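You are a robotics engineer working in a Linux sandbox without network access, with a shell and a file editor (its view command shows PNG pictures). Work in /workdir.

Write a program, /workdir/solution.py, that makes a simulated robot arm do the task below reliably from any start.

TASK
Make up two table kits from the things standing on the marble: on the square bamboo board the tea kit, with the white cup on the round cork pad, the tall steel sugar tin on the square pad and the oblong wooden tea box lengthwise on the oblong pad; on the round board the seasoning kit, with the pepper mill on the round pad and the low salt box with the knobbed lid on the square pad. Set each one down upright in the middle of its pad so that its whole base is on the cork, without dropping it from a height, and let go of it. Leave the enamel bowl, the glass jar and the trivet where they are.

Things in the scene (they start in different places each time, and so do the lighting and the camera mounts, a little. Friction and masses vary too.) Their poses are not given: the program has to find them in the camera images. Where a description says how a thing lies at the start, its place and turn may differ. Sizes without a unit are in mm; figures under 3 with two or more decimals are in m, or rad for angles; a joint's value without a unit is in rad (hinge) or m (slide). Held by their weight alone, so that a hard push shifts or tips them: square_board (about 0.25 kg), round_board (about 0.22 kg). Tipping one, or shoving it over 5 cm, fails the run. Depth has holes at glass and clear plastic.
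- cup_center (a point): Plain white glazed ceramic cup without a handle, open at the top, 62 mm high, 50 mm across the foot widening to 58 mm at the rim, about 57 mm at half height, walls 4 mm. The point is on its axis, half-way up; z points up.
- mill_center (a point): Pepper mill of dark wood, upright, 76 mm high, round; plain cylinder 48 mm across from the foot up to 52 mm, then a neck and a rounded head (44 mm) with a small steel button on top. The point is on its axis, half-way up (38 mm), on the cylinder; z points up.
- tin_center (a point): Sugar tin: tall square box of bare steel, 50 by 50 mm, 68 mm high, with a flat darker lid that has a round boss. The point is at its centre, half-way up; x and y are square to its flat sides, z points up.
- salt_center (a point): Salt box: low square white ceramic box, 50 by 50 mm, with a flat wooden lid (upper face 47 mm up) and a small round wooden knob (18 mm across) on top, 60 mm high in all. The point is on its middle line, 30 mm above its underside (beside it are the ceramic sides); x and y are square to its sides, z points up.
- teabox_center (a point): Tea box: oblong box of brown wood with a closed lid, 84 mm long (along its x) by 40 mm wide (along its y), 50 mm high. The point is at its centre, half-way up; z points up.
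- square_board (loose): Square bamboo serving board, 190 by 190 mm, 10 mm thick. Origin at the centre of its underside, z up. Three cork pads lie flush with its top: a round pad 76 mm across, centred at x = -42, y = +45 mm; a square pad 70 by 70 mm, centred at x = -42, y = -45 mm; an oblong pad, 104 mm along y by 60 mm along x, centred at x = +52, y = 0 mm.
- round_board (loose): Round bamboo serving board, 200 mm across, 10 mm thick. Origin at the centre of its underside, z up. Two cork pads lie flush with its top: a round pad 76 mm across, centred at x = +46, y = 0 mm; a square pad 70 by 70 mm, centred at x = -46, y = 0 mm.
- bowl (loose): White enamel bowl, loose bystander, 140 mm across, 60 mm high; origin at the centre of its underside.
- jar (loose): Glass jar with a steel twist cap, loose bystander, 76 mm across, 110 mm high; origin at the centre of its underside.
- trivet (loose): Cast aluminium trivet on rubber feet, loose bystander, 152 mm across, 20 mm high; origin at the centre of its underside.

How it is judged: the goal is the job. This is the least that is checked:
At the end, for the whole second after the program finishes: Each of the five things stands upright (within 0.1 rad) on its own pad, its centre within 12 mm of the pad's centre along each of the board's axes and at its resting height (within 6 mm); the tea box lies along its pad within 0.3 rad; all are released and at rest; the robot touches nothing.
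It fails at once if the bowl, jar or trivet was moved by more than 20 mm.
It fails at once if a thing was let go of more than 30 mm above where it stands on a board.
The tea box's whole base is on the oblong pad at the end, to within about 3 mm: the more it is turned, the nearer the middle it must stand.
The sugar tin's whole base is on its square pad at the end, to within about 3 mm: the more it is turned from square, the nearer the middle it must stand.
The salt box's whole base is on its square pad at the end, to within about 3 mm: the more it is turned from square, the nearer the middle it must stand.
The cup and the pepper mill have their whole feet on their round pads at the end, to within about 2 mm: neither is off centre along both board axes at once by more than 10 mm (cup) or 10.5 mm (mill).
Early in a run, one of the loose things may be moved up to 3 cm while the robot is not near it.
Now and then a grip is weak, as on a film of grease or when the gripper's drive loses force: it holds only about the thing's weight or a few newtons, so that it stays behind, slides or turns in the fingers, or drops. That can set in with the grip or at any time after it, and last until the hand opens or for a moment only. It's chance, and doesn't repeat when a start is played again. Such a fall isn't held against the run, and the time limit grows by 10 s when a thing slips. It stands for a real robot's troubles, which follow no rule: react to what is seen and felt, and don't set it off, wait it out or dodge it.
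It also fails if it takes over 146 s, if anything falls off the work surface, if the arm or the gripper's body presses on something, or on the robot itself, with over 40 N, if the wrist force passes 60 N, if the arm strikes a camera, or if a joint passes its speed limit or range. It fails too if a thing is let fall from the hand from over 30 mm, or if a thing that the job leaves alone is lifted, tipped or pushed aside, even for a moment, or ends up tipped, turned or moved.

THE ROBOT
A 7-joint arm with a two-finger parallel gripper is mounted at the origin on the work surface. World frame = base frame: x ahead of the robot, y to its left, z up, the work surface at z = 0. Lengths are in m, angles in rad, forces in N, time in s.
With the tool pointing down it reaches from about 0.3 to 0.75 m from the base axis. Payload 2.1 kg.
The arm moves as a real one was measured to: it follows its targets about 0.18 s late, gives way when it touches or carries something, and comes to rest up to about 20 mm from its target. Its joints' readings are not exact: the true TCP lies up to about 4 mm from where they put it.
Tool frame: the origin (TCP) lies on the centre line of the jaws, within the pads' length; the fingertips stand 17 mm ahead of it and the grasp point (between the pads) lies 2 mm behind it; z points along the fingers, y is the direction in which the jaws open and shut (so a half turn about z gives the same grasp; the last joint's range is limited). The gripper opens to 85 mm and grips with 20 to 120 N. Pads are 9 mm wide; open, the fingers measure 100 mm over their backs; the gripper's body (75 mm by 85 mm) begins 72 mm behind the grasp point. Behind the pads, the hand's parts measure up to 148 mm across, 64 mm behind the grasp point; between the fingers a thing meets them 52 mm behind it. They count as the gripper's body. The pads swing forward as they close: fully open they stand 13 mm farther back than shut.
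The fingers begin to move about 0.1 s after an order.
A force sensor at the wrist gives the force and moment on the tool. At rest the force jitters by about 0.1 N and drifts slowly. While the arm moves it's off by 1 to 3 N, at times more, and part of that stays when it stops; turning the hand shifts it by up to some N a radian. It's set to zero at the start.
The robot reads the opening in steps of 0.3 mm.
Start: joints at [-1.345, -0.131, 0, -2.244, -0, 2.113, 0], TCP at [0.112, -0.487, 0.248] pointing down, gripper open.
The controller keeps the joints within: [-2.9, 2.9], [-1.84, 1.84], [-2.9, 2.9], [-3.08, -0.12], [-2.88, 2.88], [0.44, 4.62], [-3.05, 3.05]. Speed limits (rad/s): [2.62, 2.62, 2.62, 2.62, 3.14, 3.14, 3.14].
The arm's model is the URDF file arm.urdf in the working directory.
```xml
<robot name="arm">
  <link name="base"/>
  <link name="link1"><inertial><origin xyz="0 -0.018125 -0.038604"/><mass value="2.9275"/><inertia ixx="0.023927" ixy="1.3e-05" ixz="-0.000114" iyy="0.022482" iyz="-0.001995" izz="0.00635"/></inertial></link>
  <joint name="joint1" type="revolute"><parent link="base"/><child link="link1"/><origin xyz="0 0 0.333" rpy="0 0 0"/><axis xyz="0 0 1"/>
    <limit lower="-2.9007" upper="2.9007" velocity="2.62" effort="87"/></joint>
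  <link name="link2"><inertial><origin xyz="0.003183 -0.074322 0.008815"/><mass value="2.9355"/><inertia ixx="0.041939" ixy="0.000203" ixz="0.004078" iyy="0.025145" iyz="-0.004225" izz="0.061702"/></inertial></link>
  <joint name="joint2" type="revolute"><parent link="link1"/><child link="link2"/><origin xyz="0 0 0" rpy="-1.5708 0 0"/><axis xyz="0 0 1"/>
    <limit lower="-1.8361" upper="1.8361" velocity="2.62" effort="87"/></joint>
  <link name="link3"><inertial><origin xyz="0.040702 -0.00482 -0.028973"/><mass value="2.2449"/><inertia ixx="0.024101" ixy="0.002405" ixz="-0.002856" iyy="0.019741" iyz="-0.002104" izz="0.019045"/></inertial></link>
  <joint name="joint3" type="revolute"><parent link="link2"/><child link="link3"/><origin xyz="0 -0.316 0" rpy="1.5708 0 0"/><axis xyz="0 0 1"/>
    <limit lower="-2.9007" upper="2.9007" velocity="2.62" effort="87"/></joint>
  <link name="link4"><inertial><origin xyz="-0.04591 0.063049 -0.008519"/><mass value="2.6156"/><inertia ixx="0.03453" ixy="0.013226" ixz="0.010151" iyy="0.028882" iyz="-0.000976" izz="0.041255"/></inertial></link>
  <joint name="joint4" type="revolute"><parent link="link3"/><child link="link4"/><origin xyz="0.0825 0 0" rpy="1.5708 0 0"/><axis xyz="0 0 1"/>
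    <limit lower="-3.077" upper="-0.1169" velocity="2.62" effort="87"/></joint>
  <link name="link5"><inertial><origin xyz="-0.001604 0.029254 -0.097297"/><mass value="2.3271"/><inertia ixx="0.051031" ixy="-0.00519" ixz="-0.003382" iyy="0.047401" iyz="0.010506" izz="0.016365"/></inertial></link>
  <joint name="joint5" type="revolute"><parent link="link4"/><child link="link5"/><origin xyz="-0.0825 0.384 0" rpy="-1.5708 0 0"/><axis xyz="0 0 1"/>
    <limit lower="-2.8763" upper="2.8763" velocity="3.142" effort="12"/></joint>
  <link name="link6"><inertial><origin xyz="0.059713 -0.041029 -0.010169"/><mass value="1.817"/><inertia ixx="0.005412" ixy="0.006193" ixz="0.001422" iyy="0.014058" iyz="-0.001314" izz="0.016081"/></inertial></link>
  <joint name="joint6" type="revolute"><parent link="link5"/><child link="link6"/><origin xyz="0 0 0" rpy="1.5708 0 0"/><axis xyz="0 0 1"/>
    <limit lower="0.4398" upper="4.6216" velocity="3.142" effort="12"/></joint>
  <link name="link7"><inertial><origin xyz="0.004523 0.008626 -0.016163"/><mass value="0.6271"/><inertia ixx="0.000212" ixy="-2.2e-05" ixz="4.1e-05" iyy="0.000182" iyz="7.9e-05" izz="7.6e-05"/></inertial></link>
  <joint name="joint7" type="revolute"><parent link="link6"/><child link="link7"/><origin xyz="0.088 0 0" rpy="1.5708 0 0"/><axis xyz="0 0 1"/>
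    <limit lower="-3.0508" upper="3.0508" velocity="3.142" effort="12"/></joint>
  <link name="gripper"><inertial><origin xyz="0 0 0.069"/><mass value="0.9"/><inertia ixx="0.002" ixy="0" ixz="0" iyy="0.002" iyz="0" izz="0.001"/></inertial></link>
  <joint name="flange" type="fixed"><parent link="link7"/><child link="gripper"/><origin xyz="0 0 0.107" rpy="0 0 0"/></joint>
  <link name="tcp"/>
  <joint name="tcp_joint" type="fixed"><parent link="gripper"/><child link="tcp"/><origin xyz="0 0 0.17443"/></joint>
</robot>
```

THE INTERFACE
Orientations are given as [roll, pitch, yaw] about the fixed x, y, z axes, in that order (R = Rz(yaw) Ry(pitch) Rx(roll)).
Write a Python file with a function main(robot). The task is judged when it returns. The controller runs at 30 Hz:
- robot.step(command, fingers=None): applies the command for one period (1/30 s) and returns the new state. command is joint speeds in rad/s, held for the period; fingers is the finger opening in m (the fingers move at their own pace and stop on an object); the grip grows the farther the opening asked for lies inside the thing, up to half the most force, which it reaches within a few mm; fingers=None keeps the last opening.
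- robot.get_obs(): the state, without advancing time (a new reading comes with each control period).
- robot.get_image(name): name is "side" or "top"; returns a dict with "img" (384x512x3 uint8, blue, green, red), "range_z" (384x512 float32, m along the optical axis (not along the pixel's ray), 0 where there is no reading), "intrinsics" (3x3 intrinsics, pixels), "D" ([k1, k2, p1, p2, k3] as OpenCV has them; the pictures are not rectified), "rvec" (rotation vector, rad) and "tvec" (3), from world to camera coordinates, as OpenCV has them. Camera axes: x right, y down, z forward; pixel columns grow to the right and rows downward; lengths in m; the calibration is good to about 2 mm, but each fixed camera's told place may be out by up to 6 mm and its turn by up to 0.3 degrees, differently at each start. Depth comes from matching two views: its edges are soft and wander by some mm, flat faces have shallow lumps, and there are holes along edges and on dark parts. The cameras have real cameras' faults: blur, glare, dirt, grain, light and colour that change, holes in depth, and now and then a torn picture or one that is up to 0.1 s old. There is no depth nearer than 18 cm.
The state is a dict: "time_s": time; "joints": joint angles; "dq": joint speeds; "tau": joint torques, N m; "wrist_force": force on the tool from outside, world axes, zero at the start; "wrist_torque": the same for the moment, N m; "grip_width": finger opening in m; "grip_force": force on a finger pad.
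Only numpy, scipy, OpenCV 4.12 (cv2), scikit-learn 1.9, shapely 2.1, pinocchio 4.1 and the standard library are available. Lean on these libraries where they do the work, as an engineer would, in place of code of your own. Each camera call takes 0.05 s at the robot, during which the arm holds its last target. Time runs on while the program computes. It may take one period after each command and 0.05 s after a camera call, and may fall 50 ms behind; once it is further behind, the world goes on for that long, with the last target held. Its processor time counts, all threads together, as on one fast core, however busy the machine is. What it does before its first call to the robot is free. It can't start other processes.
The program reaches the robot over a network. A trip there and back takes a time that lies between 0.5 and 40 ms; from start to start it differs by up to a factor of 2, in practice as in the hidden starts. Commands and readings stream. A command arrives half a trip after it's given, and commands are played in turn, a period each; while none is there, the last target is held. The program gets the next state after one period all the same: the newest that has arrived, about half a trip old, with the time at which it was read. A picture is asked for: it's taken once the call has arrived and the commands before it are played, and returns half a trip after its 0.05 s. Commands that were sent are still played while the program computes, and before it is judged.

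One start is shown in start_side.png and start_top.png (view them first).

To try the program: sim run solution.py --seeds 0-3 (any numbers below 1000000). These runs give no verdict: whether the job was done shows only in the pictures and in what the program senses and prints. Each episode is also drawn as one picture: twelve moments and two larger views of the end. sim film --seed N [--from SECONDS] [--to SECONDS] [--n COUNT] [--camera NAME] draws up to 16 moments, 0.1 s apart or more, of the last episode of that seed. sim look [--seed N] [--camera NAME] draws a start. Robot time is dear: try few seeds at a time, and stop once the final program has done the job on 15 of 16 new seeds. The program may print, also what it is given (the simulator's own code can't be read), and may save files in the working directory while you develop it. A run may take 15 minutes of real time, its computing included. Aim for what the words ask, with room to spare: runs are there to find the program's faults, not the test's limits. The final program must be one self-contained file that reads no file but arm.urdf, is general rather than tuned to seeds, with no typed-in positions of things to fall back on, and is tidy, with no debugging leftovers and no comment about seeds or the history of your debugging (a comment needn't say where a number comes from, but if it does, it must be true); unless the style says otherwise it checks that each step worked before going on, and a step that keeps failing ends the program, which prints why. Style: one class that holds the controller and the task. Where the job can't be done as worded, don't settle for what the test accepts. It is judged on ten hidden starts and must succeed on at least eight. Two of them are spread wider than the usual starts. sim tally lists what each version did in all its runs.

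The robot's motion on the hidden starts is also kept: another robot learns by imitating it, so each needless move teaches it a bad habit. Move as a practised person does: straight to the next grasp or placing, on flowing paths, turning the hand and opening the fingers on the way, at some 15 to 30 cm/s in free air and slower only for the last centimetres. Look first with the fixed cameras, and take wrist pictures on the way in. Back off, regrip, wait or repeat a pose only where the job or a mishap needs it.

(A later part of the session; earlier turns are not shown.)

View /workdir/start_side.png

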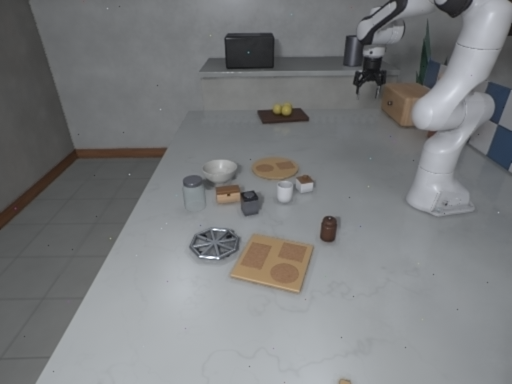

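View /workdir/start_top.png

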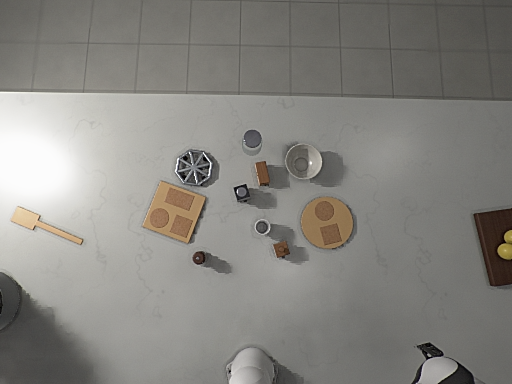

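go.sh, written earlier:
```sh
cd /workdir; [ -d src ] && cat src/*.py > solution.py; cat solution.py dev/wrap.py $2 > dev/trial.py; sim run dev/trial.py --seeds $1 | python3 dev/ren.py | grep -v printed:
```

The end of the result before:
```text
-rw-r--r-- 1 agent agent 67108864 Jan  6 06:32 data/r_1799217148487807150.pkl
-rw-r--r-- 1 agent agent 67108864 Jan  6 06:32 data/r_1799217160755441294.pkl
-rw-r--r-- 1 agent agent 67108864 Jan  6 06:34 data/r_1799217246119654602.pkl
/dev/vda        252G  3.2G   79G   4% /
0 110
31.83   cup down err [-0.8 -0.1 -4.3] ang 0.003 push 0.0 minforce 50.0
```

```bash
cd /workdir; bash dev/go.sh 8-11 dev/inj.py | grep -v ': slipped'
```

```text
seed 8: ran (84.79 s, 4.1 s of it while the program computed)
  peaks (forces smoothed over 0.04 s; joint_speed as a share of its limit): {'wrist_N': 11.04, 'joint_speed': 0.56}
    4.53 MOVED square board [16.8  4.3  0. ] 0.0
    6.62   salt box slipped err [24.7 16.7 42.9] ang 0.008 push -0.5 minforce 0.0
    6.84 FOUND salt box [ 0.49  -0.277 -0.   ] up [0. 0. 1.]
    7.28 FOUND salt box [ 0.491 -0.276 -0.   ] up [0. 0. 1.]
    12.39   pepper mill slipped err [-1.2  8.2 52.4] ang 0.006 push -1.4 minforce 0.0
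    14.77 FOUND pepper mill [ 0.488 -0.391  0.034] up [-1.  0.  0.]
    14.77 MOVED salt box [-0.8  3.6  0. ] 0.03
    15.11 job pepper mill up [-1.  0.  0.] pad True lean 0.55 cost -0.1
    22.38 job salt box up [0. 0. 1.] pad True lean 0.00 cost -1.1
    31.48   placed pepper mill [-1.3  0.4] mis 1.4
    31.48   placed salt box [5.9 2.7] mis 5.3
    33.92   cup slipped err [  2.6 -11.4  74.5] ang 0.005 push -1.7 minforce 0.0
    34.14 FOUND cup [0.312 0.315 0.029] up [-1.  0.  0.]
    34.80 FOUND cup [0.313 0.318 0.029] up [-1.  0.  0.]
    35.12 job cup up [-1.  0.  0.] pad True lean 0.55 cost -0.3
    45.64   placed cup [-1.6  2. ] mis 2.5
    47.88   tea box slipped err [ 1.7 -5.7 31. ] ang 0.016 push -0.5 minforce 0.0
    48.11 FOUND tea box [ 0.499  0.29  -0.   ] up [0. 0. 1.]
    48.73 FOUND tea box [ 0.5   0.29 -0.  ] up [0. 0. 1.]
    52.98   sugar tin slipped err [ 0.6 -1.7 23.8] ang 0.005 push -1.3 minforce 0.0
    53.21 FOUND sugar tin [ 0.386  0.242 -0.   ] up [0. 0. 1.]
    53.71 FOUND sugar tin [ 0.386  0.242 -0.   ] up [0. 0. 1.]
    53.98 job tea box up [0. 0. 1.] pad True lean 0.00 cost -1.8
    58.45 job sugar tin up [0. 0. 1.] pad True lean 0.00 cost -1.8
    64.90   placed sugar tin [-4.2  7.8] mis 9.3
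    64.90   placed tea box [0.4 1.5] mis 5.5
    64.90 job sugar tin up [0. 0. 1.] pad True lean 0.00 cost -2.9
    71.06   placed sugar tin [0.1 0.7] mis 1.5
    71.06 MOVED tea box [-3.  -0.5  0. ] 0.15
    71.06 job tea box up [0. 0. 1.] pad True lean 0.00 cost -1.0
    77.18   placed tea box [-0.8 -1.9] mis 10.5
    77.18 job tea box up [0. 0. 1.] pad True lean 0.00 cost -1.6
    83.14   placed tea box [-1.5  1.8] mis 5.1
    DONE [2.8, 0.4, 5.1, 0.8, 5.1] [2, 3, 4, 2, 2]
seed 9: ran (86.26 s, 3.57 s of it while the program computed)
  peaks (forces smoothed over 0.04 s; joint_speed as a share of its limit): {'wrist_N': 16.74, 'joint_speed': 0.54}
    6.25   tea box slipped err [ 0.8  5.1 36.3] ang 0.014 push -0.5 minforce 0.0
    6.47 FOUND tea box [ 0.636 -0.045  0.042] up [-1.  0.  0.]
    7.01 FOUND tea box [ 0.638 -0.044  0.042] up [-1.  0.  0.]
    11.38   pepper mill slipped err [  67.2 -275.9  105.3] ang 0.004 push -1.1 minforce 0.0
    11.61 MOVED sugar tin [-13.6  20.1   0. ] 0.0
    11.61 FOUND pepper mill [ 0.62  -0.102 -0.   ] up [0. 0. 1.]
    11.92 FOUND pepper mill [ 0.62  -0.103 -0.   ] up [0. 0. 1.]
    12.11 job pepper mill up [0. 0. 1.] pad True lean 0.00 cost -1.5
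    18.33 LOST tea box
    19.99 FOUND tea box [ 0.675 -0.032  0.042] up [-1.  0.  0.]
    22.66   placed pepper mill [-40.5  42.6] mis inf
    24.85   salt box down err [ 2.5  0.  12.4] ang 0.007 push 6.8 minforce 0.0
    25.07 MOVED tea box [3.4 1.1 0. ] 0.05
    25.11 job pepper mill up [-1.  0.  0.] pad True lean 0.55 cost 1.6
    28.07 MOVED tea box [-2.7 -3.5  0. ] 0.12
    28.11 grip pepper mill w 39.8/48.0 f 16 open 78 cap [5.5 3.5] 14
    pepper mill: not gripped
    28.33 LOST tea box
    28.33 FOUND pepper mill [ 0.655 -0.015 -0.   ] up [0. 0. 1.]
    28.63 FOUND pepper mill [ 0.655 -0.015 -0.   ] up [0. 0. 1.]
    31.18   placed salt box [-2.5 -4.6] mis 7.5
    33.35 FOUND tea box [0.577 0.323 0.01 ] up [0. 0. 1.]
    35.79 MOVED tea box [-3.2  4.6  0. ] 0.03
    37.66   cup slipped err [-1.6 73.8 97.9] ang 0.002 push -1.0 minforce 0.0
    39.94 FOUND cup [ 0.457  0.014 -0.   ] up [0. 0. 1.]
    40.27 job cup up [0. 0. 1.] pad True lean 0.00 cost -3.0
    49.93   sugar tin slipped err [-4.4 17.3 84.5] ang 0.008 push -1.2 minforce 0.0
    50.16 FOUND sugar tin [ 0.463 -0.134  0.025] up [-1.  0.  0.]
    50.70 FOUND sugar tin [ 0.462 -0.135  0.025] up [-1.  0.  0.]
    50.98 job salt box up [0. 0. 1.] pad True lean 0.00 cost -2.1
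    54.27   placed cup [ 3.9 -1.5] mis 4.1
    56.46 job sugar tin up [-1.  0.  0.] pad True lean 0.55 cost -0.3
    59.52   placed salt box [-0.9  0.6] mis 1.2
    66.58 job tea box up [0. 0. 1.] pad True lean 0.00 cost -1.5
    70.78   placed sugar tin [1.7 2.5] mis 2.8
    76.22 job pepper mill up [0. 0. 1.] pad True lean 0.00 cost -1.7
    78.98   placed tea box [ 0.  -0.4] mis 0.4
    84.61   placed pepper mill [-0.8  0.4] mis 0.9
    DONE [4.2, 2.6, 2.8, 0.9, 1.3] [2, 2, 2, 4, 2]
seed 10: ran (71.3 s, 3.72 s of it while the program computed)
  peaks (forces smoothed over 0.04 s; joint_speed as a share of its limit): {'wrist_N': 17.06, 'joint_speed': 0.76}
    5.07   salt box slipped err [110.3 120.1  42. ] ang 0.528 push 1.5 minforce 0.0
    7.47 FOUND salt box [ 0.522 -0.136 -0.   ] up [0. 0. 1.]
    12.41   pepper mill slipped err [-0.8 -0.5 35. ] ang 0.003 push -1.0 minforce 0.0
    14.82 FOUND pepper mill [ 0.535 -0.186  0.024] up [-1.  0.  0.]
    15.16 job pepper mill up [-1.  0.  0.] pad True lean 0.55 cost 0.7
    22.65 job salt box up [0. 0. 1.] pad True lean 0.00 cost -0.7
    32.07   placed pepper mill [13.6  6.1] mis 14.8
    32.07   placed salt box [3.2 1.3] mis 2.8
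    34.23   cup slipped err [ 0.1 -3.4 26.7] ang 0.005 push 1.0 minforce 0.0
    36.92 FOUND cup [0.428 0.276 0.039] up [-1.  0.  0.]
    37.33 job cup up [-1.  0.  0.] pad True lean 0.55 cost 0.1
    49.38   tea box grounded err [ 2.6 -0.5 33.4] ang 0.004 push 11.5 minforce 0.0
    tea box: grounded
    51.97   placed cup [1.9 3.9] mis 4.3
    51.97 FOUND tea box [0.497 0.221 0.01 ] up [0. 0. 1.]
    52.54 MOVED tea box [-2.   1.2  0. ] 0.11
    52.54 job tea box up [0. 0. 1.] pad True lean 0.00 cost -1.5
    60.87   sugar tin slipped err [ 13.7 -18.   64.3] ang 0.051 push -1.2 minforce 0.0
    61.09 FOUND sugar tin [0.468 0.096 0.025] up [-1.  0.  0.]
    61.59 FOUND sugar tin [0.467 0.097 0.025] up [-1.  0.  0.]
    61.83 job sugar tin up [-1.  0.  0.] pad True lean 0.55 cost 1.1
    64.25   placed tea box [-2.4  4.3] mis 6.6
    STOPPED no room or no reach to grasp the pepper mill
seed 11: ran (77.03 s, 3.62 s of it while the program computed)
  peaks (forces smoothed over 0.04 s; joint_speed as a share of its limit): {'wrist_N': 17.46, 'joint_speed': 0.64}
    4.50 MOVED cup [  4.9 -21.1   0. ] 0.0
    6.52   salt box slipped err [ -5.1 132.   65.2] ang 0.002 push -1.1 minforce 0.0
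    6.75 MOVED sugar tin [2.2 2.5 0. ] 0.05
    6.75 FOUND salt box [ 0.474 -0.036  0.025] up [-1.  0.  0.]
    7.17 FOUND salt box [ 0.475 -0.037  0.025] up [-1.  0.  0.]
    12.74   sugar tin grounded err [ 2.4  2.4 31.8] ang 0.003 push 2.8 minforce 0.0
    sugar tin: grounded
    12.97 MOVED cup [  1.8 -27.9   0. ] 0.0
    12.97 MOVED trivet [ 24.3 -16.2   0. ] 0.0
    15.28 FOUND sugar tin [ 0.488 -0.395  0.01 ] up [0. 0. 1.]
    15.28 MOVED trivet [-44.6 -12.2   0. ] 0.0
    15.66 MOVED trivet [20.3 28.4  0. ] 0.0
    15.66 job salt box up [-1.  0.  0.] pad True lean 0.75 cost 1.2
    24.18 MOVED trivet [ 16.2 -16.2   0. ] 0.0
    27.94   placed salt box [1.7 0.6] mis 3.1
    30.08   tea box slipped err [  6.6 259.9  92.8] ang 0.690 push 0.4 minforce 0.0
    30.32 MOVED trivet [-24.3  16.2   0. ] 0.0
    32.40 FOUND tea box [ 0.557 -0.025  0.02 ] up [0. 1. 0.]
    37.08   pepper mill slipped err [ 1.3  0.9 23. ] ang 0.002 push -1.3 minforce 0.0
    39.56 MOVED sugar tin [-7.3 -3.2  0. ] 1.17
    39.56 FOUND pepper mill [ 0.626 -0.614  0.024] up [-1.  0.  0.]
    40.14 MOVED pepper mill [-4.2  4.1  0. ] 0.02
    40.42 job sugar tin up [0. 0. 1.] pad True lean 0.00 cost -1.8
    44.76 MOVED trivet [-16.2 -40.5   0. ] 0.0
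    44.79 job tea box up [0. 1. 0.] pad False lean 0.55 cost 0.2
    48.00   placed sugar tin [1.3 0.5] mis 1.1
    48.00 MOVED trivet [16.2 36.5  0. ] 0.0
    58.59   placed tea box [ 13.4 416.5] mis inf
    58.88 MOVED trivet [ 20.3 -16.2   0. ] 0.0
    58.88 job tea box up [-1.  0.  0.] pad False lean 0.55 cost 0.9
    61.84 MOVED trivet [-24.3  20.3   0. ] 0.0
    69.58   placed tea box [ 12.4 426.4] mis 416.7
    69.85 job tea box up [0. 0. 1.] pad True lean 0.00 cost -1.8
    STOPPED no room or no reach to grasp the cup, pepper mill
seed 8 drawn, picture: /workdir/pics/film_36_8.png
seed 9 drawn, picture: /workdir/pics/film_36_9.png
seed 10 drawn, picture: /workdir/pics/film_36_10.png
seed 11 drawn, picture: /workdir/pics/film_36_11.png
4 run
```

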